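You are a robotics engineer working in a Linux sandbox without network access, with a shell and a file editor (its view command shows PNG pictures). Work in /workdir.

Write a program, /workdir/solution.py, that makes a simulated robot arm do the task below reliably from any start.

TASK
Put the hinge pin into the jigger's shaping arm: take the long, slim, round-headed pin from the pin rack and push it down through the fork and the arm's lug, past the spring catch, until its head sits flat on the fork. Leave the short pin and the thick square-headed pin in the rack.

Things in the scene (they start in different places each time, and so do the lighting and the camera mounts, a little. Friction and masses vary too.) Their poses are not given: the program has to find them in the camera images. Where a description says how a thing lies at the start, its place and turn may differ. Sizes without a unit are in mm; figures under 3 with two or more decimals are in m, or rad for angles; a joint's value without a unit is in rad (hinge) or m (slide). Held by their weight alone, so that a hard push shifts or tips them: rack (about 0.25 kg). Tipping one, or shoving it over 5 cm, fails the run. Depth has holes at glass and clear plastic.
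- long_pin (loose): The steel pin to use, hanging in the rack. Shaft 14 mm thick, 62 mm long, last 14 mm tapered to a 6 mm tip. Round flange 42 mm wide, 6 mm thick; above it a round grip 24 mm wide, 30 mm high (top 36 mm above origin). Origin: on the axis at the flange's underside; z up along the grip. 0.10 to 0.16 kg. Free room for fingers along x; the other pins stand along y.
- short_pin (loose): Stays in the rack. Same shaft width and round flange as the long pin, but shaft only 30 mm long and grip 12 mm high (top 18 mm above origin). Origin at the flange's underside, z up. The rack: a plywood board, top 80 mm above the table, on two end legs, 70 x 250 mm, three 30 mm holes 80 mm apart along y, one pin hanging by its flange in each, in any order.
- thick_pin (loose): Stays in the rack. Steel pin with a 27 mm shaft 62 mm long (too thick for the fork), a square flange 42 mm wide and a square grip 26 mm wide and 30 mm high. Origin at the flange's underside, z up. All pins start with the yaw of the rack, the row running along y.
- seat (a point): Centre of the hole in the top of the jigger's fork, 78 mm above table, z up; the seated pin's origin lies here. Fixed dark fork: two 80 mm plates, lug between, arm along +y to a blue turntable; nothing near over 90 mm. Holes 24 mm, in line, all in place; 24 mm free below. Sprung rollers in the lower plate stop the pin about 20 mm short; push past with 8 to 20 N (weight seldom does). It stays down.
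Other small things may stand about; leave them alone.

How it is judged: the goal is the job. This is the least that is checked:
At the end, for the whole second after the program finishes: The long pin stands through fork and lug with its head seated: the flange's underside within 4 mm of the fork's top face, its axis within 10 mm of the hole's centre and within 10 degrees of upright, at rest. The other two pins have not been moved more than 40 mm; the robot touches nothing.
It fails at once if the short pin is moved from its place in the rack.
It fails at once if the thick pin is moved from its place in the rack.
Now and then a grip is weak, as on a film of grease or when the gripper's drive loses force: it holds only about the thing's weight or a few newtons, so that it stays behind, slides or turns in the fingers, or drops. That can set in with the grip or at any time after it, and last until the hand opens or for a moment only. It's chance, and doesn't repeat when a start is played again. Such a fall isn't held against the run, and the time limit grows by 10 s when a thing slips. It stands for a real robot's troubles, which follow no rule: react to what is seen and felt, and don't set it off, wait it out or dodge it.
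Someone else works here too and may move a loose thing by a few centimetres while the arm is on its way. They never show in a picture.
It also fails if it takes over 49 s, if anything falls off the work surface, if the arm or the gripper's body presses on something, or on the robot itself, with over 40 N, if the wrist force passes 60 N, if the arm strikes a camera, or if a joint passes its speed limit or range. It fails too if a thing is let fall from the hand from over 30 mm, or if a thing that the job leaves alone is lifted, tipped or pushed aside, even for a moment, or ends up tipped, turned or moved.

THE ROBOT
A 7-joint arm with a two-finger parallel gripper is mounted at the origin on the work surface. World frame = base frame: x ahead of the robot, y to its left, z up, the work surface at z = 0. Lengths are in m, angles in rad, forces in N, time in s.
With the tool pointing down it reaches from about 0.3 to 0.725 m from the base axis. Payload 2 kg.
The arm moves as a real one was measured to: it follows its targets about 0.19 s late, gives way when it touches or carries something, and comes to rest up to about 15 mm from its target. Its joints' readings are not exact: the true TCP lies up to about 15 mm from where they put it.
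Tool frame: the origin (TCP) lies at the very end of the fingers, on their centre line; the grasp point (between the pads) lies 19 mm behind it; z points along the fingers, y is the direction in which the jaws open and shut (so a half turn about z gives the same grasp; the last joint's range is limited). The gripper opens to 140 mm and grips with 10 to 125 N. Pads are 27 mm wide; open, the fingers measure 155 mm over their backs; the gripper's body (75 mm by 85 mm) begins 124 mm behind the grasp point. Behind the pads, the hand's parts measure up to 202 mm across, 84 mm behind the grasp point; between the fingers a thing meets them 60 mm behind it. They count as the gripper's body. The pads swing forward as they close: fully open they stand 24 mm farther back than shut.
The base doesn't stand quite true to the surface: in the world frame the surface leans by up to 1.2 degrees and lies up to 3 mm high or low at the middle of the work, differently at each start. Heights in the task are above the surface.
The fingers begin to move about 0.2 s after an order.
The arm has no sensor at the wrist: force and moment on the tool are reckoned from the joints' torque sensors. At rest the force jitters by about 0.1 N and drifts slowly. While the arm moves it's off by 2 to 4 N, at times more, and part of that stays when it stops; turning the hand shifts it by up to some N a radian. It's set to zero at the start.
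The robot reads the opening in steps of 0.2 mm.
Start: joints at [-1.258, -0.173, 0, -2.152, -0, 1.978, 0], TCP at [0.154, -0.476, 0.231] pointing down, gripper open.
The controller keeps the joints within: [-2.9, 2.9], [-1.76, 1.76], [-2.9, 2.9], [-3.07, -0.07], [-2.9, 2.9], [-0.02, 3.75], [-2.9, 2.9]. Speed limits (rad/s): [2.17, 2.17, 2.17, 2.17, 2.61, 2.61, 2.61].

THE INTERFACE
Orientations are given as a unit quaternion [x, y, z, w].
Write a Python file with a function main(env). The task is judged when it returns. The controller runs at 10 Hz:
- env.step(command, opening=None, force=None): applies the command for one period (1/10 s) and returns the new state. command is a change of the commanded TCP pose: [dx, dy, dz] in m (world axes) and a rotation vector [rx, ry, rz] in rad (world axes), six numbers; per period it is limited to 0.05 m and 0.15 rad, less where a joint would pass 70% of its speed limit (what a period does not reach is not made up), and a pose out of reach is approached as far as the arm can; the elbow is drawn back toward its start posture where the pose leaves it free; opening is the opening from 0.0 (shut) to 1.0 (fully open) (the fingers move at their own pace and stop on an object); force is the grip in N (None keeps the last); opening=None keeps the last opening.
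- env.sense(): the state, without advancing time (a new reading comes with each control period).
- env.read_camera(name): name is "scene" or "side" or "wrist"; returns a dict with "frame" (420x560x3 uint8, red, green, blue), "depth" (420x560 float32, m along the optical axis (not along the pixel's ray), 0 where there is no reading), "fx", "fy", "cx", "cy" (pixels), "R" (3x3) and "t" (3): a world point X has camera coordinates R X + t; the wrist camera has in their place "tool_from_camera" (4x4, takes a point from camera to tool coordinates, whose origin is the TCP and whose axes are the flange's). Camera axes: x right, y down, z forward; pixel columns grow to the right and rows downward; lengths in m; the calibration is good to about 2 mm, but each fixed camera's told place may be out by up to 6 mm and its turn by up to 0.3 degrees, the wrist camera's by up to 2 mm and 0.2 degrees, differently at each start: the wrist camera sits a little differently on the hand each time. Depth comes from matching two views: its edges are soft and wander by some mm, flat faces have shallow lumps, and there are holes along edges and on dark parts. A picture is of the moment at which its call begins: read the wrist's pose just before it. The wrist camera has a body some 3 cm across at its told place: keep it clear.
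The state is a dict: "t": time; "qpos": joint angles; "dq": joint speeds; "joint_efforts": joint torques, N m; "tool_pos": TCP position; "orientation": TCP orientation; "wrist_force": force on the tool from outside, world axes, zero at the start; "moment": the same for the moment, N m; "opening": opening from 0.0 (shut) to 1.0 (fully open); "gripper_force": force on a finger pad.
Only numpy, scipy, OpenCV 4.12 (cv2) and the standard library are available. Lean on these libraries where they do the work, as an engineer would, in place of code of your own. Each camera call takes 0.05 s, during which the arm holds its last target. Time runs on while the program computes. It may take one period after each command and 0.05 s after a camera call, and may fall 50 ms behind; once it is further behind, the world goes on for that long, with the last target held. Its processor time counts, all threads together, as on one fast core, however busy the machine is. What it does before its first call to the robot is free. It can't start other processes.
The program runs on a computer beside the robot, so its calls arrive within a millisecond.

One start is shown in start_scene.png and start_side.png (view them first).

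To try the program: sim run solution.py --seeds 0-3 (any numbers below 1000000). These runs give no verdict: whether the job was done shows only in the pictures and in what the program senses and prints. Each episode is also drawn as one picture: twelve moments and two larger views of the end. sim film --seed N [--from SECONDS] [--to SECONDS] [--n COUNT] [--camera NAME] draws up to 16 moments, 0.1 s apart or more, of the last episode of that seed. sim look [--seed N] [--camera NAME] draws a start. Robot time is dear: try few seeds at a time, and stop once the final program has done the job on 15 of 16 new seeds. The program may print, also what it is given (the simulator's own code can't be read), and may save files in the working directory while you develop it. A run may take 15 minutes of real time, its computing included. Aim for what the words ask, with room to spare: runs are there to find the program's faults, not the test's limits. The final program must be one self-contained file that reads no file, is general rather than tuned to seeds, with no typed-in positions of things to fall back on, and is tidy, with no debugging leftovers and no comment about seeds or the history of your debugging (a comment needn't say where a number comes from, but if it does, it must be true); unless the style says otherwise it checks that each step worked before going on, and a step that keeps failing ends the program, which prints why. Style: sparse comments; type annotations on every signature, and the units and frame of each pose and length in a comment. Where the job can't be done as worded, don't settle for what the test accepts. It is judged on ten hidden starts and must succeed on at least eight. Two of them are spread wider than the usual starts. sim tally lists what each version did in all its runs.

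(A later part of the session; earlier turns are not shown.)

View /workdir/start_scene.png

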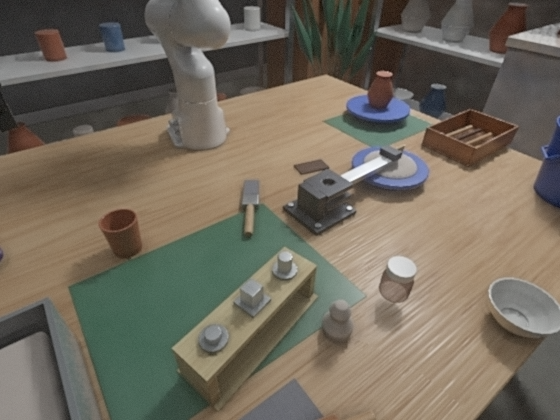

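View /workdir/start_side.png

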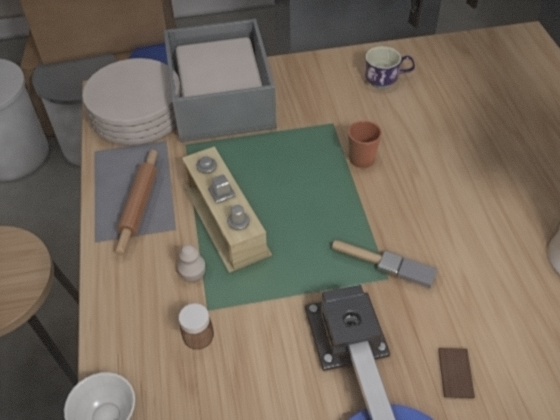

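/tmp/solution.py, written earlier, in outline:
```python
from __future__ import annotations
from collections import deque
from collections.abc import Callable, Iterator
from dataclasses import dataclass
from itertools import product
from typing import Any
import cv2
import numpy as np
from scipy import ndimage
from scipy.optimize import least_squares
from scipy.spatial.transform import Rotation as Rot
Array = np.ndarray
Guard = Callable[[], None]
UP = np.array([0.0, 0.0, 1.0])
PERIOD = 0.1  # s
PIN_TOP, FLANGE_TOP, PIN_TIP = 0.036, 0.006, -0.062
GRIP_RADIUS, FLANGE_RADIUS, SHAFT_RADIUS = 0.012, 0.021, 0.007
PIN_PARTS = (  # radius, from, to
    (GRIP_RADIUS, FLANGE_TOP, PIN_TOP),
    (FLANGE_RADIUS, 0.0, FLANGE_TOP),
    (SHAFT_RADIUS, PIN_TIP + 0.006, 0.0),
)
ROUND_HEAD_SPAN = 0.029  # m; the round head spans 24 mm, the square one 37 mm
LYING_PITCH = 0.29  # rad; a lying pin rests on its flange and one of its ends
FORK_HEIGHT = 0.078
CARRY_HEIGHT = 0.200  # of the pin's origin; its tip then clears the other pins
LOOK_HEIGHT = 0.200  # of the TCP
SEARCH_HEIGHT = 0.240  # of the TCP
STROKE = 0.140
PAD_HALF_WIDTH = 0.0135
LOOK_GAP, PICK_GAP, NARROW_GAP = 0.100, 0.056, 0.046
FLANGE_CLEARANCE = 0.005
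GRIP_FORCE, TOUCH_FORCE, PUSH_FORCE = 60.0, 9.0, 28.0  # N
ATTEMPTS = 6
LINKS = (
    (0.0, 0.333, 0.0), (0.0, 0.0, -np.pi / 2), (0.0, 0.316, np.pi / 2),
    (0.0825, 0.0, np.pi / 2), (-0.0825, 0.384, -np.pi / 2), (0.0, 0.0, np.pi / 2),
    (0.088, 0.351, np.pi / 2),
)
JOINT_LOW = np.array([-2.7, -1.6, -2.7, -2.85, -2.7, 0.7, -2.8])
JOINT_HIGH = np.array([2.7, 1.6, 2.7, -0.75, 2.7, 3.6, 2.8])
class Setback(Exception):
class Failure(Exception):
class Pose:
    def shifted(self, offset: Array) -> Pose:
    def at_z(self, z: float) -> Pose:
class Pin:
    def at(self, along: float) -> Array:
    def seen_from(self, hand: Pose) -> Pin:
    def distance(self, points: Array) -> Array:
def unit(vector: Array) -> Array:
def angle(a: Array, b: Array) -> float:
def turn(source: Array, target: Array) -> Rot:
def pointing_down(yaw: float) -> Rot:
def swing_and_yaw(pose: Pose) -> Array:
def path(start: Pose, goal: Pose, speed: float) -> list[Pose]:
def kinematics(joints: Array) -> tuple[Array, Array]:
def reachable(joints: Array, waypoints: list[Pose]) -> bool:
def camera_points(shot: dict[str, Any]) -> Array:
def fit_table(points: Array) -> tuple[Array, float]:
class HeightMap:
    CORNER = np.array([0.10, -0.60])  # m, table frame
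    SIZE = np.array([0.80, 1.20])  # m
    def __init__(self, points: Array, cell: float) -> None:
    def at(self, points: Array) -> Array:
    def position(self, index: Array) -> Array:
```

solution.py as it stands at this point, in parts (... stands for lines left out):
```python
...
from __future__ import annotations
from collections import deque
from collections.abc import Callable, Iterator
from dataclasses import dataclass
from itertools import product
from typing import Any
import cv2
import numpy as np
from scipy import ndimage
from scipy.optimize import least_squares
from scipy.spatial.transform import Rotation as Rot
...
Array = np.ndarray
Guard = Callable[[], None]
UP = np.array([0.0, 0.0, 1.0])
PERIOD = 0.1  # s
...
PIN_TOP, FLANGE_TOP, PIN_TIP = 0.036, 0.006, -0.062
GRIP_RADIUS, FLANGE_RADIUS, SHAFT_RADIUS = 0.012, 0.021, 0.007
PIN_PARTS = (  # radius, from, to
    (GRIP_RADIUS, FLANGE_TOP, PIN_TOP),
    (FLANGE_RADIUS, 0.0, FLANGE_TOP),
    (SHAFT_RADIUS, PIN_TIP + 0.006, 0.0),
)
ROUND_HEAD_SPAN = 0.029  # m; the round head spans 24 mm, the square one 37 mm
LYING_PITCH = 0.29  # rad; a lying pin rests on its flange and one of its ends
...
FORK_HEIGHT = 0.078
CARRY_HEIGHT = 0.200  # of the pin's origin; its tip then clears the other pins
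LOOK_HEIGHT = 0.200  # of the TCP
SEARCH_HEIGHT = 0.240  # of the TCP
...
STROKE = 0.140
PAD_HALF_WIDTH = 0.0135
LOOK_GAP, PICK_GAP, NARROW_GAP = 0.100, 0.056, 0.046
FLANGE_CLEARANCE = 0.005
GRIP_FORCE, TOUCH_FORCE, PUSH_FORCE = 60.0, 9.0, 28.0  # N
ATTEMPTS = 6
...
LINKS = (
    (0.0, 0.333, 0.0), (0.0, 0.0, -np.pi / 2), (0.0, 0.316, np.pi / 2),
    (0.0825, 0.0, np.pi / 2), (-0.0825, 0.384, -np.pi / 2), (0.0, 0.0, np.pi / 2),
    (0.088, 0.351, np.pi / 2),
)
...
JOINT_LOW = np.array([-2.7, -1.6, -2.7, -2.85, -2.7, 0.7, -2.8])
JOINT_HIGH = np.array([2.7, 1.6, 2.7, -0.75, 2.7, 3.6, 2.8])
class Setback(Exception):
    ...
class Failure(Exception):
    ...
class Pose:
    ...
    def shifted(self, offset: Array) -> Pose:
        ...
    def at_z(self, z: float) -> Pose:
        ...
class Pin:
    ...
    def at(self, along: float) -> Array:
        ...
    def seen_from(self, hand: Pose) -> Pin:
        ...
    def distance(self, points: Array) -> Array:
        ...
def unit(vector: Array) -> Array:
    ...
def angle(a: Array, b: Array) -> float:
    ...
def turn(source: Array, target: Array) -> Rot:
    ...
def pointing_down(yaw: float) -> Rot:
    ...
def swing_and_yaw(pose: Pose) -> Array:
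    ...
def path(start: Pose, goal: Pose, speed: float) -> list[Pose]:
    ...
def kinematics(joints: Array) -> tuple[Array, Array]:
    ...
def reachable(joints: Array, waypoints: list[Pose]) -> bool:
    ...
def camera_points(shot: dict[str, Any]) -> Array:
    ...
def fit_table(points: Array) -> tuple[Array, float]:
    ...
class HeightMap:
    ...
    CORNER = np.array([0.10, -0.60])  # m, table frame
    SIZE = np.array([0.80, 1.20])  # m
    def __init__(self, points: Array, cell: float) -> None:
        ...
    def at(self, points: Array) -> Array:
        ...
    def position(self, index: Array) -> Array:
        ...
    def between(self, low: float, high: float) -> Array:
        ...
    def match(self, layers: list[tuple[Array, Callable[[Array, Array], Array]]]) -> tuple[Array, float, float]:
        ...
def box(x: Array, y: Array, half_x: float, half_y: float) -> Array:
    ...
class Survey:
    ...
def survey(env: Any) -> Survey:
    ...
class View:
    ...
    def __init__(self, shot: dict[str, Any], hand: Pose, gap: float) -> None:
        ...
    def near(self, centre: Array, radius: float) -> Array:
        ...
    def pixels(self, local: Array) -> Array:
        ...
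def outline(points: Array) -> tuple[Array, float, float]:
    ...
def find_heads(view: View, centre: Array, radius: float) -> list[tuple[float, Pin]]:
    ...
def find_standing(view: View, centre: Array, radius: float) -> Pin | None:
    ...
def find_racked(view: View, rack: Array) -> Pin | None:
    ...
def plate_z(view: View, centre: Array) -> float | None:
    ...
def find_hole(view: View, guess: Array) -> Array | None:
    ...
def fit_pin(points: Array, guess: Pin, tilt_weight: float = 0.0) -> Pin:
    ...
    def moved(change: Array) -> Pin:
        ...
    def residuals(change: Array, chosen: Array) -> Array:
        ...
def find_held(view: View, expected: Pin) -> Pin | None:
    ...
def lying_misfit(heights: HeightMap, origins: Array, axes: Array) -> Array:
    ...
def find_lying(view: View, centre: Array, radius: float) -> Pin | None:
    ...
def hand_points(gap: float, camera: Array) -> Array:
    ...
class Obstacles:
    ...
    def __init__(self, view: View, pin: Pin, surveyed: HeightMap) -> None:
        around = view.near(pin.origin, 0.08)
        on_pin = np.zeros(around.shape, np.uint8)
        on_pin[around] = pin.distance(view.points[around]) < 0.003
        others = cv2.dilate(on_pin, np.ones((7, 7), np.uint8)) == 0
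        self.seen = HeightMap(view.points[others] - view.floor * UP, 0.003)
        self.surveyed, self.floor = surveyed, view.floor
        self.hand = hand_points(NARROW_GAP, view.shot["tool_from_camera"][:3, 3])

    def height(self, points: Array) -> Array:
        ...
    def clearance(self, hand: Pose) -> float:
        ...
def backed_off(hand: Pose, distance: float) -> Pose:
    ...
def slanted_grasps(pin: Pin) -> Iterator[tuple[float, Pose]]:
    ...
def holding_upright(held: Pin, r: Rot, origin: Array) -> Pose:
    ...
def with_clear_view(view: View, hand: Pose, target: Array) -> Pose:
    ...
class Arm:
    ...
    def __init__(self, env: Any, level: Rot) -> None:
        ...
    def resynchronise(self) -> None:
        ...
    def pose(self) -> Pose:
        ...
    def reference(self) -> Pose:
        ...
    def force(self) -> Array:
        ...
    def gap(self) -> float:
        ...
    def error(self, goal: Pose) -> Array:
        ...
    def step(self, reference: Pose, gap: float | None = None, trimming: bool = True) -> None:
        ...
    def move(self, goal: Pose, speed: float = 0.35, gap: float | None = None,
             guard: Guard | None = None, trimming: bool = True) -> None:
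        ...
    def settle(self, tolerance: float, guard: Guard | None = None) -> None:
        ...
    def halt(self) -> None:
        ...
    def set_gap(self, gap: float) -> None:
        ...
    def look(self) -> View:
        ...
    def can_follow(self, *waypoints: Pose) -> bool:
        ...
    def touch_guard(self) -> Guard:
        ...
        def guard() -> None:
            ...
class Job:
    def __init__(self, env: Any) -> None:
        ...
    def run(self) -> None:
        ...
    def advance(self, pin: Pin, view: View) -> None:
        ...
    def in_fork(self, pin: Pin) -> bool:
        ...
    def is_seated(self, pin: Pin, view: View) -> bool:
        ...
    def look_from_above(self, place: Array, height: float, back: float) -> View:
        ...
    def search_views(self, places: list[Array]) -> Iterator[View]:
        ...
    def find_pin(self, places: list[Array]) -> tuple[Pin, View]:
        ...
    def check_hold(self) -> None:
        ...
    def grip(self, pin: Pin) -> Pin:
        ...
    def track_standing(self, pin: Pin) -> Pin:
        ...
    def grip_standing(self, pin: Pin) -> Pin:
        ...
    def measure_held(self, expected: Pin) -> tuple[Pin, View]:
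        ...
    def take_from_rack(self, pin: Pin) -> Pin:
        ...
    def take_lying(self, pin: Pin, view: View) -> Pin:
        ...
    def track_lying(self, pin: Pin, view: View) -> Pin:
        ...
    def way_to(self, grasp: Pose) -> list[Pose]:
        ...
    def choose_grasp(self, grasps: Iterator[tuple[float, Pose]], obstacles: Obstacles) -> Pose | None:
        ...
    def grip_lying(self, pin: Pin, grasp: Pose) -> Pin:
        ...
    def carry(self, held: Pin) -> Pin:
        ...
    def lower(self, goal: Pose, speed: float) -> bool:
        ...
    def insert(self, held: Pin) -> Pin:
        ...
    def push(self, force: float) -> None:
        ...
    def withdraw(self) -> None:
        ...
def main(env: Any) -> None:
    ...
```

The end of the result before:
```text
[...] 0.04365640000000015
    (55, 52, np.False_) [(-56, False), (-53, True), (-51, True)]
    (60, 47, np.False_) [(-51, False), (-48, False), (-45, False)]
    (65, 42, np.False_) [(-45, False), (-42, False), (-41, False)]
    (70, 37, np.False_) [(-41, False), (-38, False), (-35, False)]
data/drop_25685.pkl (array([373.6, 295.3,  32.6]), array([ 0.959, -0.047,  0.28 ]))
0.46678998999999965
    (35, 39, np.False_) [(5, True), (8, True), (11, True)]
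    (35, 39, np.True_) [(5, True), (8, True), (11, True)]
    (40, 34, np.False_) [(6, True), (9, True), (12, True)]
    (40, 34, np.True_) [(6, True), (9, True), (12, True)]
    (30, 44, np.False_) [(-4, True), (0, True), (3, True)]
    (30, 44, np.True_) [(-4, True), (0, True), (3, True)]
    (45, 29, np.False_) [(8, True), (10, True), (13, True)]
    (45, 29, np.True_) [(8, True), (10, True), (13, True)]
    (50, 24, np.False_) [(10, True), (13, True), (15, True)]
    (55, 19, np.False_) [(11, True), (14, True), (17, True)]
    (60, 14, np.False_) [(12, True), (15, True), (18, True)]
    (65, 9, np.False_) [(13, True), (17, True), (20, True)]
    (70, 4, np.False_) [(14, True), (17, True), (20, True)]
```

```bash
cd /workdir; python3 - <<'E'
s=open('solution.py').read()
s=s.replace("others = cv2.dilate(on_pin, np.ones((7, 7), np.uint8)) == 0","others = cv2.dilate(on_pin | view.is_hand, np.ones((7, 7), np.uint8)) == 0")
open('solution.py','w').write(s)
E
cat > dev.py <<'E'
import sys; sys.path.insert(0,'/workdir')
import numpy as np, rec, solution as S, functools
def fmt(x):
    if isinstance(x,S.Pin): return f"Pin{np.round(x.origin*1e3,1)}{np.round(x.axis,2)}"
    if isinstance(x,S.Pose): return f"Pose{np.round(x.p*1e3,1)}{np.round(np.degrees(S.swing_and_yaw(x)))}"
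    if isinstance(x,tuple): return ' '.join(fmt(y) for y in x)
    return '' if x is None or isinstance(x,S.View) else str(x)
def trace(name):
    f=getattr(S.Job,name)
    def g(self,*a,**k):
        r=f(self,*a,**k); st=self.arm.state; x=''
        if name=='carry': x=np.round(self.seat*1e3,1)
        if name=='is_seated':
            z=S.plate_z(a[1],a[0].origin); x=z and np.round((a[0].origin-np.r_[self.seat[:2],z])*1e3,1)
        print(f"{st['t']:5.1f} {name} {fmt(r)} {x} g={st['gripper_force']:.0f} e={np.round(self.arm.error(self.arm.reference)[:3]*1e3,1)}"); return r
    setattr(S.Job,name,g)
for n in 'find_pin is_seated grip carry lower push withdraw choose_grasp set_aside measure_held'.split():
    if hasattr(S.Job,n): trace(n)
def main(env): rec.run(S.main,env,'r')
E
sim run dev.py --seeds 10-15
```

```text
seed 10: ran (16.66 s, 0.36 s of it while the program computed)
  peaks (forces smoothed over 0.04 s; joint_speed as a share of its limit): {'wrist_N': 28.28, 'joint_speed': 0.41}
  printed:
      2.2 find_pin Pin[ 391.1 -382.3   90.5][0. 0. 1.]   g=0 e=[ 8.8 -0.3  0.4]
      2.2 is_seated False [-126.4 -399.8   -0.6] g=0 e=[ 8.8 -0.3  0.4]
      5.8 grip Pin[ 0.6 -0.   8.7][-0.  0. -1.]  g=60 e=[-0.3  1.4  1.6]
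      6.8 measure_held Pin[-0.1  2.8  9.2][-0.02 -0.   -1.  ]   g=60 e=[-1.3  7.   6.9]
      6.8 measure_held Pin[-0.2  1.6  9.2][-0.01  0.   -1.  ]   g=60 e=[-1.   6.8  3.7]
      8.9 measure_held Pin[0.1 3.  9.3][-0.01  0.01 -1.  ]   g=60 e=[ 6.8  0.7 -1. ]
      8.9 carry Pin[0.1 3.  9.3][-0.01  0.01 -1.  ] [518.4   4.   88.2] g=60 e=[ 6.8  0.7 -1. ]
     11.1 lower True  g=60 e=[ 1.7  0.3 -0. ]
     13.8 push   g=60 e=[-0.2 -0.2 -0.7]
     15.3 withdraw   g=0 e=[-8.5  1.3  0.8]
     15.3 find_pin Pin[518.9   5.7  88. ][0. 0. 1.]   g=0 e=[-8.5  1.3  0.8]
     15.3 is_seated True [ 0.5  1.7 -0.3] g=0 e=[-8.5  1.3  0.8]
    The long pin is seated in the fork.
    saved r_27454
seed 11: ran (15.62 s, 0.33 s of it while the program computed)
  peaks (forces smoothed over 0.04 s; joint_speed as a share of its limit): {'wrist_N': 30.2, 'joint_speed': 0.47}
  printed:
      2.5 find_pin Pin[ 591.1 -113.2   74.1][0. 0. 1.]   g=0 e=[ 1.7 -1.8  2.6]
      2.5 is_seated False [ -76.4 -190.7   -0.4] g=0 e=[ 1.7 -1.8  2.6]
      5.2 grip Pin[ 0.9 -0.   9.9][ 0.  0. -1.]  g=60 e=[0.8 2.1 1.4]
      6.2 measure_held Pin[-1.7 -0.5  9.2][ 0.01 -0.01 -1.  ]   g=60 e=[-5.5  4.4  6.8]
      6.3 measure_held Pin[-1.7  0.5  9.2][ 0.02 -0.01 -1.  ]   g=60 e=[-5.1  4.1  3.7]
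      7.6 measure_held Pin[-2.  -0.   9.3][ 0.01 -0.02 -1.  ]   g=60 e=[ 4.9 -8.   1.1]
      7.6 carry Pin[-2.  -0.   9.3][ 0.01 -0.02 -1.  ] [677.7  69.5  72.6] g=60 e=[ 4.9 -8.   1.1]
      9.8 lower True  g=60 e=[ 4.6  2.1 -4.1]
     12.8 push   g=61 e=[-0.1 -0.8 -1.4]
     14.3 withdraw   g=0 e=[-6.9  1.8 -1. ]
     14.3 find_pin Pin[676.3  70.2  74. ][0. 0. 1.]   g=0 e=[-6.9  1.8 -1. ]
     14.3 is_seated True [-1.3  0.7  0.5] g=0 e=[-6.9  1.8 -1. ]
    The long pin is seated in the fork.
    saved r_20886
seed 12: ran (16.04 s, 0.34 s of it while the program computed)
  peaks (forces smoothed over 0.04 s; joint_speed as a share of its limit): {'wrist_N': 28.28, 'joint_speed': 0.35}
  printed:
      2.4 find_pin Pin[ 504.5 -208.9   74.3][0. 0. 1.]   g=0 e=[ 7.9 -3.5  0.4]
      2.4 is_seated False [ -13.  -321.4   -0.4] g=0 e=[ 7.9 -3.5  0.4]
      5.5 grip Pin[-0.8 -0.   9.4][ 0.  0. -1.]  g=60 e=[-1.8  2.1 -1. ]
      6.5 measure_held Pin[-1.9  0.7 11.4][-0.01 -0.01 -1.  ]   g=60 e=[-6.1  7.4  7.4]
      6.6 measure_held Pin[-2.1  0.3 11.5][-0.    0.01 -1.  ]   g=60 e=[-5.8  7.   4.1]
      8.2 measure_held Pin[-2.1  0.4 11.6][-0.01  0.   -1.  ]   g=60 e=[ 4.9  0.  -0.1]
      8.2 carry Pin[-2.1  0.4 11.6][-0.01  0.   -1.  ] [521.7 105.1  73.4] g=60 e=[ 4.9  0.  -0.1]
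     10.6 lower True  g=60 e=[0.5 0.4 0.1]
     13.3 push   g=61 e=[-0.2 -0.3 -0.8]
     14.7 withdraw   g=0 e=[-8.7  0.5  0.7]
     14.7 find_pin Pin[520.4 106.6  73.5][0. 0. 1.]   g=0 e=[-8.7  0.5  0.7]
     14.7 is_seated True [-1.3  1.5  0.1] g=0 e=[-8.7  0.5  0.7]
    The long pin is seated in the fork.
    saved r_21389
seed 13: ran (16.52 s, 0.32 s of it while the program computed)
  peaks (forces smoothed over 0.04 s; joint_speed as a share of its limit): {'wrist_N': 27.93, 'joint_speed': 0.42}
  printed:
      2.4 find_pin Pin[ 573.1 -306.6   87.5][0. 0. 1.]   g=0 e=[ 1.5 -1.6  3.5]
      2.4 is_seated False [ -49.4 -404.1   -0. ] g=0 e=[ 1.5 -1.6  3.5]
      5.6 grip Pin[ 0.7 -0.  10.1][ 0. -0. -1.]  g=60 e=[-2.1  1.   0. ]
      6.6 measure_held Pin[-0.  -0.1 10.4][-0.01 -0.   -1.  ]   g=60 e=[-7.7  3.9  7.3]
      6.7 measure_held Pin[-0.9 -0.1 10.5][ 0. -0. -1.]   g=60 e=[-7.4  3.6  4.2]
      8.8 measure_held Pin[ 0.1  0.3 10.6][ 0.   -0.01 -1.  ]   g=60 e=[8.  0.8 0.1]
      8.8 carry Pin[ 0.1  0.3 10.6][ 0.   -0.01 -1.  ] [634.   89.7  85.8] g=60 e=[8.  0.8 0.1]
     11.0 lower True  g=60 e=[ 2.7  1.9 -2.1]
     13.8 push   g=61 e=[ 0.2 -0.1 -1.3]
     15.2 withdraw   g=0 e=[-8.7  1.1 -0.3]
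     15.2 find_pin Pin[632.6  88.8  87.5][0. 0. 1.]   g=0 e=[-8.7  1.1 -0.3]
     15.2 is_seated True [-1.4 -0.9  0.7] g=0 e=[-8.7  1.1 -0.3]
    The long pin is seated in the fork.
    saved r_21517
seed 14: ran (16.77 s, 0.32 s of it while the program computed)
  peaks (forces smoothed over 0.04 s; joint_speed as a share of its limit): {'wrist_N': 26.66, 'joint_speed': 0.25}
  printed:
      2.4 find_pin Pin[ 489.4 -170.8   75.2][0. 0. 1.]   g=0 e=[ 2.9 -2.5  1.9]
      2.4 is_seated False [-123.1 -173.3   -0.2] g=0 e=[ 2.9 -2.5  1.9]
      6.1 grip Pin[0.7 0.  9.5][-0.01 -0.   -1.  ]  g=60 e=[-3.7  1.2 -1. ]
      7.1 measure_held Pin[-1.6  0.7 11.2][-0.  0. -1.]   g=60 e=[-5.6  5.3  5.6]
      7.2 measure_held Pin[-1.7  0.2 11.2][-0.01 -0.02 -1.  ]   g=60 e=[-5.2  5.2  2.5]
      8.5 measure_held Pin[-1.4  0.7 11.2][-0.  0. -1.]   g=60 e=[ 4.2 -6.   1.4]
      9.2 measure_held Pin[-1.9  1.3 11.4][ 0.01 -0.02 -1.  ]   g=60 e=[-0.5  1.4 -0.8]
      9.2 carry Pin[-1.9  1.3 11.4][ 0.01 -0.02 -1.  ] [615.7  -4.8  73.3] g=60 e=[-0.5  1.4 -0.8]
     11.3 lower True  g=60 e=[ 3.3  0.1 -2.6]
     14.0 push   g=61 e=[-0.2 -0.  -1. ]
     15.4 withdraw   g=0 e=[-8.3  1.8  0.4]
     15.4 find_pin Pin[615.4  -5.7  73.9][0. 0. 1.]   g=0 e=[-8.3  1.8  0.4]
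     15.4 is_seated True [-0.3 -0.9  0.2] g=0 e=[-8.3  1.8  0.4]
    The long pin is seated in the fork.
    saved r_25762
seed 15: ran (17.71 s, 0.31 s of it while the program computed)
  peaks (forces smoothed over 0.04 s; joint_speed as a share of its limit): {'wrist_N': 31.34, 'joint_speed': 0.43}
  printed:
      2.5 find_pin Pin[ 658.2 -288.9   80. ][0. 0. 1.]   g=0 e=[ 2.9 -1.1  4.1]
      2.5 is_seated False [ 1.070e+01 -4.614e+02 -2.000e-01] g=0 e=[ 2.9 -1.1  4.1]
      6.2 grip Pin[ 0.9 -0.  10.9][ 0. -0. -1.]  g=61 e=[-3.2  1.1 -1. ]
      7.2 measure_held Pin[-1.3  2.1 11.7][-0.    0.01 -1.  ]   g=60 e=[-7.   2.9  6.1]
      7.3 measure_held Pin[-1.3  2.9 11.7][-0.    0.02 -1.  ]   g=60 e=[-7.   2.8  3.1]
      9.5 measure_held Pin[-1.2  2.9 11.7][-0.    0.02 -1.  ]   g=60 e=[ 9.2 -0.8 -0.9]
      9.5 carry Pin[-1.2  2.9 11.7][-0.    0.02 -1.  ] [656.5 160.5  77.6] g=60 e=[ 9.2 -0.8 -0.9]
     11.7 lower True  g=60 e=[ 1.2  2.4 -2.4]
     15.0 push   g=61 e=[-0.1 -0.4 -1.3]
     16.4 withdraw   g=0 e=[-7.2  0.1 -0. ]
     16.4 find_pin Pin[655.2 159.2  78.1][0. 0. 1.]   g=0 e=[-7.2  0.1 -0. ]
     16.4 is_seated True [-1.3 -1.3 -0.2] g=0 e=[-7.2  0.1 -0. ]
    The long pin is seated in the fork.
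    saved r_27297
seed 10 drawn, picture: /workdir/pics/film_25_10.png
seed 11 drawn, picture: /workdir/pics/film_25_11.png
seed 12 drawn, picture: /workdir/pics/film_25_12.png
seed 13 drawn, picture: /workdir/pics/film_25_13.png
seed 14 drawn, picture: /workdir/pics/film_25_14.png
seed 15 drawn, picture: /workdir/pics/film_25_15.png
6 run
```

View /workdir/pics/film_25_14.png

```bash
cd /workdir; python3 -c "
import pickle,numpy as np
for k in ('27297','20886'):
    log,shots=pickle.load(open(f'data/r_{k}.pkl','rb'))
    for s,c,o in log:
        if s['t']>(9.4 if k=='27297' else 7.5): print(round(s['t'],1),np.round(s['tool_pos']*1e3,1),np.round(c[:3]*1e3,1),np.round(s['wrist_force'],1),round(s['opening']*140))
    print()
"; sim tally
```

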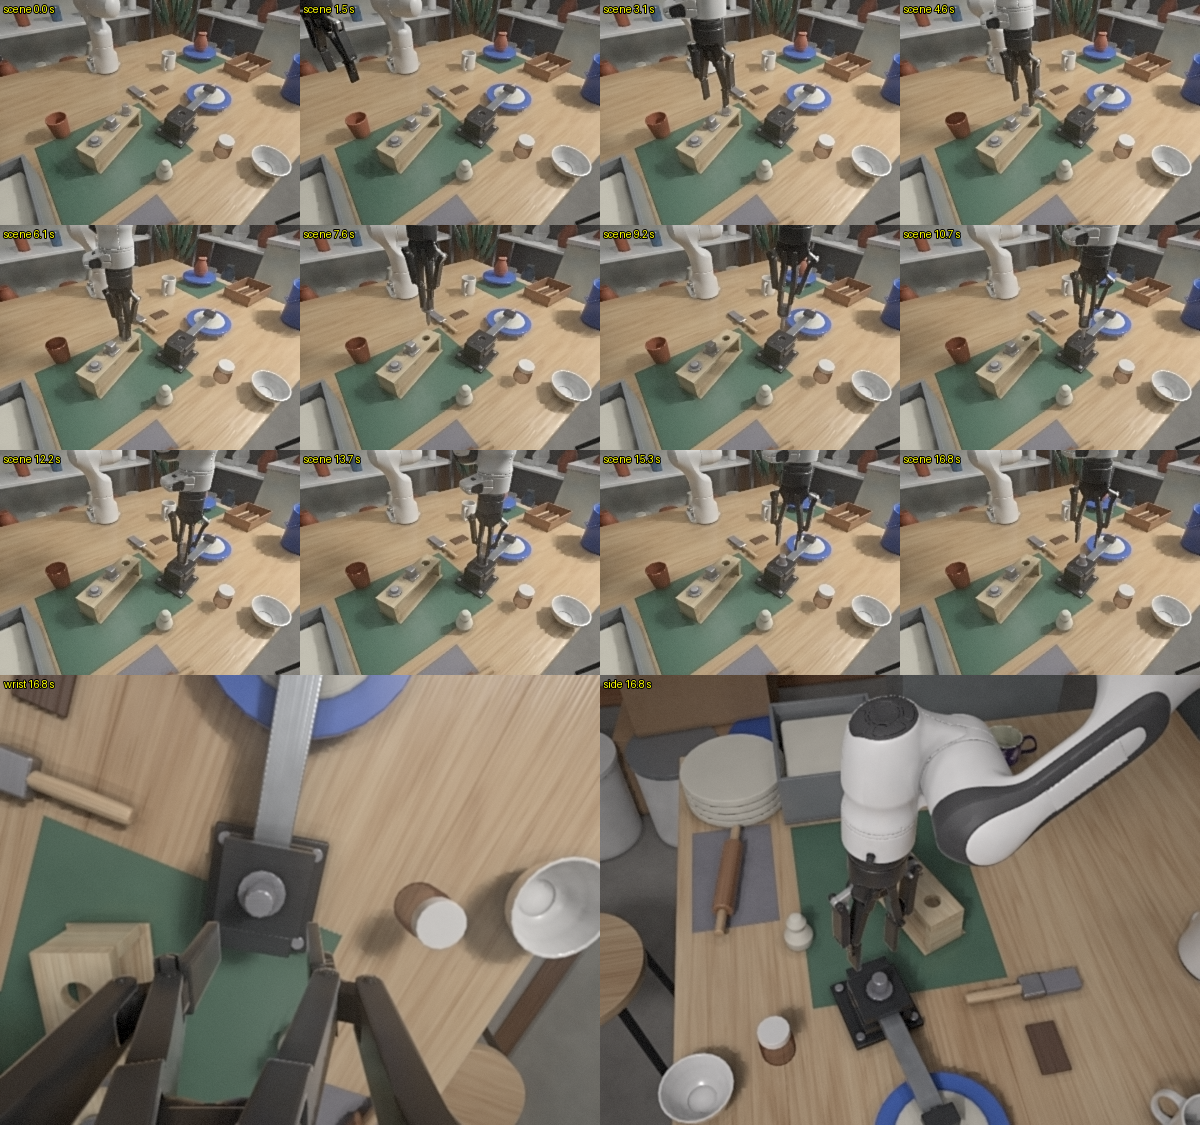

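```text
9.4 [638.7 151.1 218.4] [ 1.8 -1.2 -0.4] [-2.2  0.5  0.1] 21
9.5 [641.  149.1 217.9] [ 1.8 -0.8 -0.4] [-1.2 -0.6  1.2] 21
9.7 [644.7 145.  216.8] [ 2.5  0.4 -3.9] [-1.5  0.5 -1. ] 21
9.8 [645.9 143.9 215.5] [ 3.3  2.7 -9. ] [-2.8 -0.3 -0.3] 21
9.9 [649.2 145.  213.2] [  3.5   3.5 -11.4] [-2.7  0.2  1.1] 21
10.0 [653.2 147.9 206.9] [  2.3   2.5 -11.8] [-0.6 -0.5  2.3] 21
10.1 [656.4 151.6 196.1] [ 1.6  1.9 -9.3] [-1.8  1.2  2.6] 21
10.2 [658.5 154.9 183.6] [ 0.5  0.7 -3.9] [-1.2  2.   1.3] 21
10.3 [659.6 156.9 173. ] [-0.5  0.  -0.9] [-0.2  0.9  0.6] 21
10.4 [660.2 157.5 167.1] [-0.3 -0.1 -0.4] [-0.4  0.  -2. ] 21
10.5 [660.5 157.2 165.7] [-0.3 -0.1  0.3] [-1.1 -0.1 -1.2] 21
10.6 [661.2 156.9 165.7] [-0.4  0.  -0.7] [-1.3  0.7 -0.8] 21
10.7 [662.  156.8 165.8] [-0.6  0.2 -3.1] [-0.9 -0.  -0.7] 21
10.8 [662.7 156.8 165. ] [-0.8  0.2 -4.9] [-1.   0.2 -0.3] 21
10.9 [662.9 157.  162.3] [-1.   0.3 -6.3] [-1.5  0.5 -0.2] 21
11.0 [662.3 156.9 157.5] [-1.1  0.2 -7.3] [-1.9  0.1  1.6] 21
11.1 [661.1 156.8 151.3] [-0.9  0.3 -7.5] [-2.   0.4  0.7] 21
11.2 [659.5 156.5 144.5] [-0.5  0.3 -7.1] [-1.2 -0.9  0.7] 21
11.3 [657.8 156.  137.7] [-0.   0.5 -6.1] [-1.1 -1.1  1.8] 21
11.4 [656.6 155.7 131.2] [ 0.5  0.6 -4.4] [-0.9 -2.  -0.4] 21
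11.5 [656.1 155.5 125.6] [ 0.8  0.7 -2.1] [ 0.  -1.3  0.1] 21
11.6 [657.3 155.6 122.2] [ 1.   0.8 -0.7] [-0.6 -0.1  0.4] 21
11.7 [658.2 155.6 120.4] [ 0.6  0.7 -0.8] [-0.5 -0.2  1.7] 21
11.8 [658.6 155.6 119.2] [ 0.4  0.8 -4.7] [ 0.3 -0.4  1.5] 21
11.9 [659.  155.6 117.7] [ 0.   0.1 -4. ] [-0.1 -0.7  1.4] 21
12.0 [659.7 155.8 114.9] [ 0.   0.1 -4. ] [-0.6 -0.3  1.2] 21
12.1 [660.2 156.  112. ] [ 0.   0.1 -4. ] [-2.5 -0.2  5.8] 21
12.2 [660.3 156.  111.6] [-0.   0.1 -4. ] [-2.9 -0.8  6.1] 21
12.3 [660.4 156.1 111. ] [-0.1  0.1 -4. ] [-3.2 -1.1  7.6] 21
12.4 [660.6 156.2 109.5] [-0.3  0.1 -4. ] [-2.9  0.2  9.2] 21
12.5 [660.7 156.3 105.9] [-0.2  0.1 -4. ] [-2.1 -0.2  9.8] 21
12.6 [660.9 156.3 102.4] [ 0.   0.1 -4. ] [-1.9 -1.4  8.7] 21
12.7 [660.8 156.3  99.1] [ 0.   0.1 -4. ] [-1.5 -1.1  7. ] 21
12.8 [660.7 156.3  94.3] [ 0.   0.1 -4. ] [-8.2 -5.7 34.6] 21
12.9 [660.8 156.4  94.4] [-2.  -1.2 -0. ] [-2.4 -1.1 10.9] 21
13.0 [660.9 156.4  94.3] [ 0.   0.1 -4. ] [-2.8 -1.1 12.8] 21
13.1 [661.  156.3  94.2] [-0.1  0.1 -4. ] [-3.7 -1.  15.7] 21
13.2 [661.  156.3  94.1] [-0.5  0.1 -4. ] [-4.3 -1.3 18. ] 21
13.3 [661.  156.3  94.1] [-0.7  0.1 -4. ] [-4.7 -1.9 19.9] 21
13.4 [660.9 156.3  94. ] [-0.9  0.1 -4. ] [-5.2 -2.2 21.7] 21
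13.5 [660.8 156.3  93.9] [-1.1  0.1 -4. ] [-5.5 -2.  23.9] 21
13.6 [660.8 156.3  93.8] [-1.2  0.1 -3.9] [-5.7 -1.5 26. ] 21
13.7 [660.7 156.3  93.7] [-1.3  0.  -2.9] [-6.5 -2.  27.8] 21
13.8 [660.6 156.3  93.7] [-1.6  0.  -1.9] [-6.2 -2.4 28.6] 21
13.9 [660.6 156.3  93.6] [-1.5  0.  -1.5] [-5.6 -2.3 29.4] 21
14.0 [660.6 156.4  93.6] [-1.2  0.  -1.1] [-5.2 -2.  29.6] 21
14.1 [660.5 156.4  93.6] [-1.1  0.  -1.1] [-4.9 -1.9 30.5] 21
14.2 [660.5 156.4  93.7] [-0.9  0.  -0.6] [-5.  -2.1 30.2] 21
14.3 [660.4 156.5  93.7] [-1.   0.  -0.7] [-5.  -2.2 30.8] 21
14.4 [660.4 156.5  93.7] [ 1.2 -0.1  4.3] [-4.6 -2.2 30.3] 21
14.5 [660.4 156.5  93.9] [ 3.  -0.3 10.6] [-3.7 -1.7 27.3] 21
14.6 [660.5 156.6  94.1] [ 3.9 -0.4 13.8] [-4.4 -1.2 22.3] 21
14.7 [660.5 156.7  94.4] [ 3.9 -0.4 13.8] [-5.  -1.1 16.2] 21
14.8 [660.6 156.7  94.7] [ 3.  -0.3 10.6] [-5.8 -1.1 10.8] 21
14.9 [660.6 156.8  94.9] [ 1.2 -0.1  4.3] [-5.5 -1.   6.7] 21
15.0 [660.6 156.9  95. ] [0. 0. 0.] [-5.5 -1.2  5.5] 21
15.1 [660.6 156.9  95. ] [0. 0. 0.] [-5.5 -1.2  5.7] 21
15.2 [660.6 156.9  95. ] [0. 0. 0.] [-5.5 -1.1  5.5] 21
15.3 [660.3 156.8  94.4] [0. 0. 0.] [-2.1 -0.   0.2] 43
15.4 [660.4 156.3  94.4] [0. 0. 0.] [-1.2 -0.   0.4] 56
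15.5 [660.5 155.9  94.3] [0. 0. 0.] [-0.7  0.1  0.8] 56
15.6 [660.5 155.7  94.4] [-0.  -0.1  4.5] [-1.1  0.   1.1] 56
15.7 [660.6 155.7  94.4] [-0.1  0.  11.3] [-1.  -0.2  0.7] 56
15.8 [662.5 156.2  96.6] [-0.1 -0.  15.5] [-2.3 -0.8 -1.6] 56
15.9 [666.5 157.  104.3] [-0.2 -0.3 17.3] [-1.3  1.4  0.8] 56
16.0 [668.3 156.9 117.9] [-0.5 -0.3 16.2] [-0.7  1.3  2.4] 56
16.1 [668.8 156.5 135.9] [-0.5 -0.3 12. ] [-0.4  0.6  0.7] 56
16.2 [668.7 155.9 154. ] [-0.5 -0.1  4.9] [-2.5 -1.2  2. ] 56
16.3 [668.4 155.5 167.7] [-1.8 -0.1  1.3] [ 0.5 -0.8  1.7] 56
16.4 [667.4 155.  174.4] [-1.8 -0.1  0.7] [-1.9  0.3  2.7] 56

7.5 [657.5  61.9 208.3] [ 1.8 -1.8 -0.2] [-0.1 -0.2 -1.4] 21
7.6 [661.3  65.2 207.4] [ 1.8 -1.8  0.1] [-0.1 -0.9 -0.3] 21
7.8 [665.2  61.6 207.1] [ 2.2 -0.9 -3.3] [-0.4 -2.  -0.6] 21
7.9 [666.9  58.7 206.5] [ 2.1  0.8 -8.5] [ 0.7  0.1 -1.5] 21
8.0 [666.6  56.8 203.7] [  2.1   2.3 -11.1] [-0.9 -1.5 -0.1] 21
8.1 [666.3  57.1 197.9] [  2.4   2.9 -11.6] [-0.6 -0.6  0.4] 21
8.2 [669.1  60.  189. ] [ 2.   2.4 -9.1] [ 1.4 -1.1  0.7] 21
8.3 [672.1  63.7 177.7] [ 0.9  1.1 -4. ] [ 0.6 -2.   1.3] 21
8.4 [673.9  66.5 167.4] [ 0.4  0.6 -1.5] [-2.  -0.4 -1.2] 21
8.5 [675.1  67.9 161.1] [ 0.4  0.4 -1.1] [-0.6  0.4 -1.8] 21
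8.6 [676.2  68.3 158.8] [ 0.3  0.2 -0.3] [-1.5  0.2 -1.8] 21
8.7 [677.5  68.4 158.5] [-0.   0.1 -1.1] [-1.9  0.4 -1.6] 21
8.8 [679.   68.5 158.2] [-0.4  0.1 -3.4] [-2.2 -0.2 -1.2] 21
8.9 [680.2  68.7 156.4] [-0.9  0.  -5.1] [-1.3 -0.8 -0.2] 21
9.0 [680.6  68.8 152.7] [-1.2 -0.  -6.1] [-1.7 -0.9 -0.2] 21
9.1 [680.1  68.8 147.4] [-1.3 -0.1 -6.8] [-0.7 -1.4 -0. ] 21
9.2 [678.9  68.6 140.9] [-1.2 -0.1 -6.8] [-0.3 -0.6  0.9] 21
9.3 [677.2  68.3 134.2] [-0.8 -0.  -6.4] [ 0.2  0.  -0.3] 21
9.4 [675.4  67.8 127.8] [-0.3  0.1 -5.4] [-1.   0.5  0.6] 21
9.5 [673.7  67.3 122.2] [ 0.3  0.2 -3.9] [-1.7  0.3 -0.8] 21
9.6 [672.3  66.8 118. ] [ 0.8  0.3 -1.8] [-0.5 -0.5 -0.9] 21
9.7 [671.5  66.5 115.3] [ 1.2  0.5 -0.8] [-0.3  1.   1. ] 21
9.8 [671.7  66.3 114.1] [ 1.4  0.6 -1.2] [-0.7  1.6  1.6] 21
9.9 [672.2  66.2 113.3] [ 1.4  0.6 -5.2] [-1.7  1.4  1.9] 21
10.0 [673.1  66.3 111.6] [ 0. -0. -4.] [-3.1  0.5  1.7] 21
10.1 [674.   66.4 108.3] [-0.1 -0.  -4. ] [-2.2  1.2  1.3] 21
10.2 [674.7  66.4 104.1] [ 0. -0. -4.] [-1.1 -0.6  7. ] 21
10.3 [674.9  66.4 103.1] [ 0.  -0.1 -4. ] [-0.5 -0.7  7.2] 21
10.4 [675.   66.5 102.6] [ 0.  -0.2 -4. ] [-1.   0.2  7.4] 21
10.5 [675.2  66.5 101.4] [ 0. -0. -4.] [-1.3  0.6  7.6] 21
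10.6 [675.3  66.4  98.8] [ 0. -0. -4.] [-2.3 -0.5  0.8] 21
10.7 [676.   66.7  94.9] [ 0.  -0.1 -4. ] [-1.6 -0.6  7.2] 21
10.8 [676.3  67.   92.2] [ 0.  -0.1 -4. ] [-1.1 -1.   6.3] 21
10.9 [676.3  66.9  88. ] [ 0.  -0.3 -4. ] [-1.6 -0.6  5.3] 21
11.0 [676.7  67.   86.3] [ 0.  -0.1 -4. ] [-3.9 -1.3 13.2] 21
11.1 [676.6  66.9  86.3] [-0.4 -0.4 -4. ] [-4.  -1.2 14.3] 21
11.2 [676.6  66.9  86.2] [-0.5 -0.4 -4. ] [-4.3 -0.7 16.1] 21
11.3 [676.6  66.9  86.1] [-0.6 -0.2 -4. ] [-4.9 -1.  19.1] 21
11.4 [676.6  66.9  86. ] [-0.8 -0.3 -4. ] [-5.6 -0.9 22.1] 21
11.5 [676.6  66.8  85.9] [-1.1 -0.3 -4. ] [-6.1 -1.1 24.2] 21
11.6 [676.5  66.8  85.8] [-1.3 -0.3 -3.7] [-6.3 -0.9 25.9] 21
11.7 [676.5  66.8  85.8] [-1.4 -0.3 -2.9] [-6.1 -0.5 27.8] 21
11.8 [676.4  66.9  85.8] [-1.3 -0.1 -1.9] [-6.1 -0.5 29.1] 21
11.9 [676.3  66.9  85.8] [-1.3 -0.1 -1.3] [-5.9 -0.7 29.9] 21
12.0 [676.2  67.   85.8] [-1.2 -0.2 -0.9] [-5.3 -0.6 30.8] 21
12.1 [676.2  67.   85.8] [-1.  -0.1 -0.4] [-4.9  0.3 31.1] 21
12.2 [676.1  67.   85.9] [0.8 0.2 4.1] [-4.8 -0.1 30.6] 21
12.3 [676.2  67.1  86. ] [ 1.9  0.4 10.2] [-4.  -0.3 27.3] 21
12.4 [676.2  67.1  86.3] [ 2.5  0.6 13.2] [-2.8 -0.5 22.1] 21
12.5 [676.3  67.3  86.6] [ 2.5  0.6 13.2] [-3.9 -0.5 16.5] 21
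12.6 [676.3  67.5  86.9] [ 1.9  0.4 10.2] [-4.  -1.1 10.6] 21
12.7 [676.3  67.7  87.1] [0.8 0.2 4.1] [-4.1 -1.2  5.7] 21
12.8 [676.2  67.8  87.3] [0. 0. 0.] [-3.8 -1.4  4.6] 21
12.9 [676.2  67.8  87.3] [0. 0. 0.] [-3.9 -1.   4.6] 21
13.0 [676.2  67.8  87.2] [0. 0. 0.] [-3.9 -0.8  4.3] 21
13.1 [676.1  67.4  86.9] [0. 0. 0.] [0.5 0.5 1. ] 43
13.2 [676.2  66.3  87. ] [0. 0. 0.] [0.1 0.4 1.4] 56
13.3 [676.2  65.6  87. ] [0. 0. 0.] [-0.8  0.2  0.8] 56
13.4 [676.3  65.3  87. ] [-0.   0.   3.6] [-0.9  0.   0.3] 56
13.5 [676.3  65.4  87. ] [-0.1  0.6  9.1] [-0.6  0.2  0. ] 56
13.6 [677.9  65.9  88.9] [-0.1  0.6 13. ] [-2.2 -0.5 -1.1] 56
13.7 [681.8  66.6  95.5] [-0.2  0.2 15.3] [ 0.1 -0.6 -1.1] 56
13.8 [684.   66.7 107. ] [-0.5  0.1 15.5] [-1.   0.7 -1. ] 56
13.9 [684.6  66.5 122.7] [-0.5  0.1 13.7] [ 0.5  0.2 -0.8] 56
14.0 [684.5  66.2 139.9] [-0.5  0.1  9.8] [ 0.6 -1.8  0.5] 56
14.1 [684.   65.9 155.2] [-0.5  0.1  3.8] [ 0.3 -1.3  3.2] 56
14.2 [683.5  65.8 165.8] [-1.8  0.4  0.3] [-0.2  0.3  2.7] 56
14.3 [682.5  65.7 170.2] [-1.8  0.5 -0.1] [-0.9  1.6  2.8] 56

version 1, grab.py: 8 runs, on seeds 0-7; peak wrist force 0 N, highest fall 0 mm, largest shift of a thing to be left alone 0 mm
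version 2, ex1.py: 2 runs, on seeds 0-1; peak wrist force 2 N, highest fall 0 mm, largest shift of a thing to be left alone 0 mm
version 3, d1.py: 3 runs, on seeds 0-2; peak wrist force 30 N, highest fall 0 mm, largest shift of a thing to be left alone 0 mm
version 4, d2.py: 6 runs, on seeds 3-8; peak wrist force 5 N, highest fall 107 mm, largest shift of a thing to be left alone 59 mm
version 5, dev.py: 6 runs, on seeds 10-15; peak wrist force 31 N, highest fall 0 mm, largest shift of a thing to be left alone 0 mm
The program as it stands hasn't run.
```

```bash
cd /workdir; cat > fr.py <<'E'
import pickle,glob,numpy as np
from solution import *
np.set_printoptions(suppress=True,precision=2,linewidth=150)
for f in sorted(glob.glob('data/r_*')+glob.glob('data/ex*')):
    log,shots=pickle.load(open(f,'rb'))
    if 'ex' in f: C=[(p,Rot.from_quat(q)) for s,p,q in log]
    else:
        s0=shots[2][1]; p=s0['tool_pos'].copy(); r=Rot.from_quat(s0['orientation']); C=[]
        for s,c,o in log: p=p+c[:3]; r=Rot.from_rotvec(c[3:])*r; C.append((p,r))
    A=[];B=[];h=np.zeros(7)
    for k in range(3,len(log)):
        s=log[k][0]; dq=s['qpos']-log[k-1][0]['qpos']; h=np.clip(h+dq/.001,-1,1)
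        if np.linalg.norm(s['wrist_force'])>4.5 or np.linalg.norm(C[k][0]-C[k-3][0])>.04 or abs(dq).max()<.002: continue
        T,J=kinematics(s['qpos']); e=np.r_[C[k-2][0]-s['tool_pos'],(C[k-2][1]*Rot.from_quat(s['orientation']).inv()).as_rotvec()]
        W=np.r_[1,1,1,.25,.25,.25]
        v=np.r_[C[k-1][0]-C[k-3][0],0,0,0]/2
        A.append(np.c_[J*h,v]*W[:,None]); B.append(e*W)
    A=np.array(A);B=np.array(B); x=np.linalg.lstsq(A.reshape(-1,8),B.ravel(),rcond=None)[0]
    print(f,len(A),x[:7]*1e3,x[7:],'rms',np.sqrt((B**2).mean(0))*1e3,np.sqrt(((B-A@x)**2).mean(0))*1e3)
E
python3 fr.py
```

```text
data/ex0.pkl 103 [-1.18 -0.74 -3.34  2.14  6.54 10.87  8.27] [0.21] rms [3.8  3.54 1.78 2.98 3.65 2.62] [2.34 2.62 1.89 1.98 2.14 1.59]
data/ex1.pkl 108 [-1.37 -0.52 -2.54  0.52 11.95  8.13 14.14] [0.28] rms [3.25 2.96 1.51 3.43 3.67 2.58] [2.69 1.6  1.29 1.65 2.26 0.83]
data/r_20886.pkl 66 [-2.82 -2.27 -2.85  2.11 12.63  8.8  16.05] [0.24] rms [3.41 3.35 3.16 3.41 3.52 2.93] [1.94 1.84 3.04 1.78 2.01 1.33]
data/r_21389.pkl 72 [-2.86  0.83 -3.46  0.22 11.67 10.06 15.36] [0.25] rms [3.61 3.32 2.35 3.29 2.88 2.78] [1.92 1.34 2.44 1.55 1.35 1.25]
data/r_21517.pkl 74 [-4.43 -1.28 -4.93  2.07  9.93  8.95 14.63] [0.22] rms [4.61 2.99 2.83 2.7  3.62 3.13] [2.93 2.46 3.05 1.54 1.77 1.7 ]
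data/r_25762.pkl 82 [-3.23 -0.92 -2.84  0.24 10.4   6.21  9.18] [0.26] rms [3.03 3.32 3.16 2.96 3.62 2.64] [2.59 2.02 3.17 1.91 2.37 1.9 ]
data/r_27297.pkl 78 [-4.45 -0.4  -4.83  1.16  8.84  8.62 13.2 ] [0.22] rms [4.31 2.94 2.14 2.48 3.43 3.  ] [2.64 2.29 2.27 1.55 1.53 1.28]
data/r_27454.pkl 81 [-3.8  -0.71 -2.31  1.18  9.01  9.86  8.71] [0.33] rms [3.89 3.76 2.47 3.39 2.75 3.04] [2.38 1.64 2.46 2.11 1.62 1.87]
```

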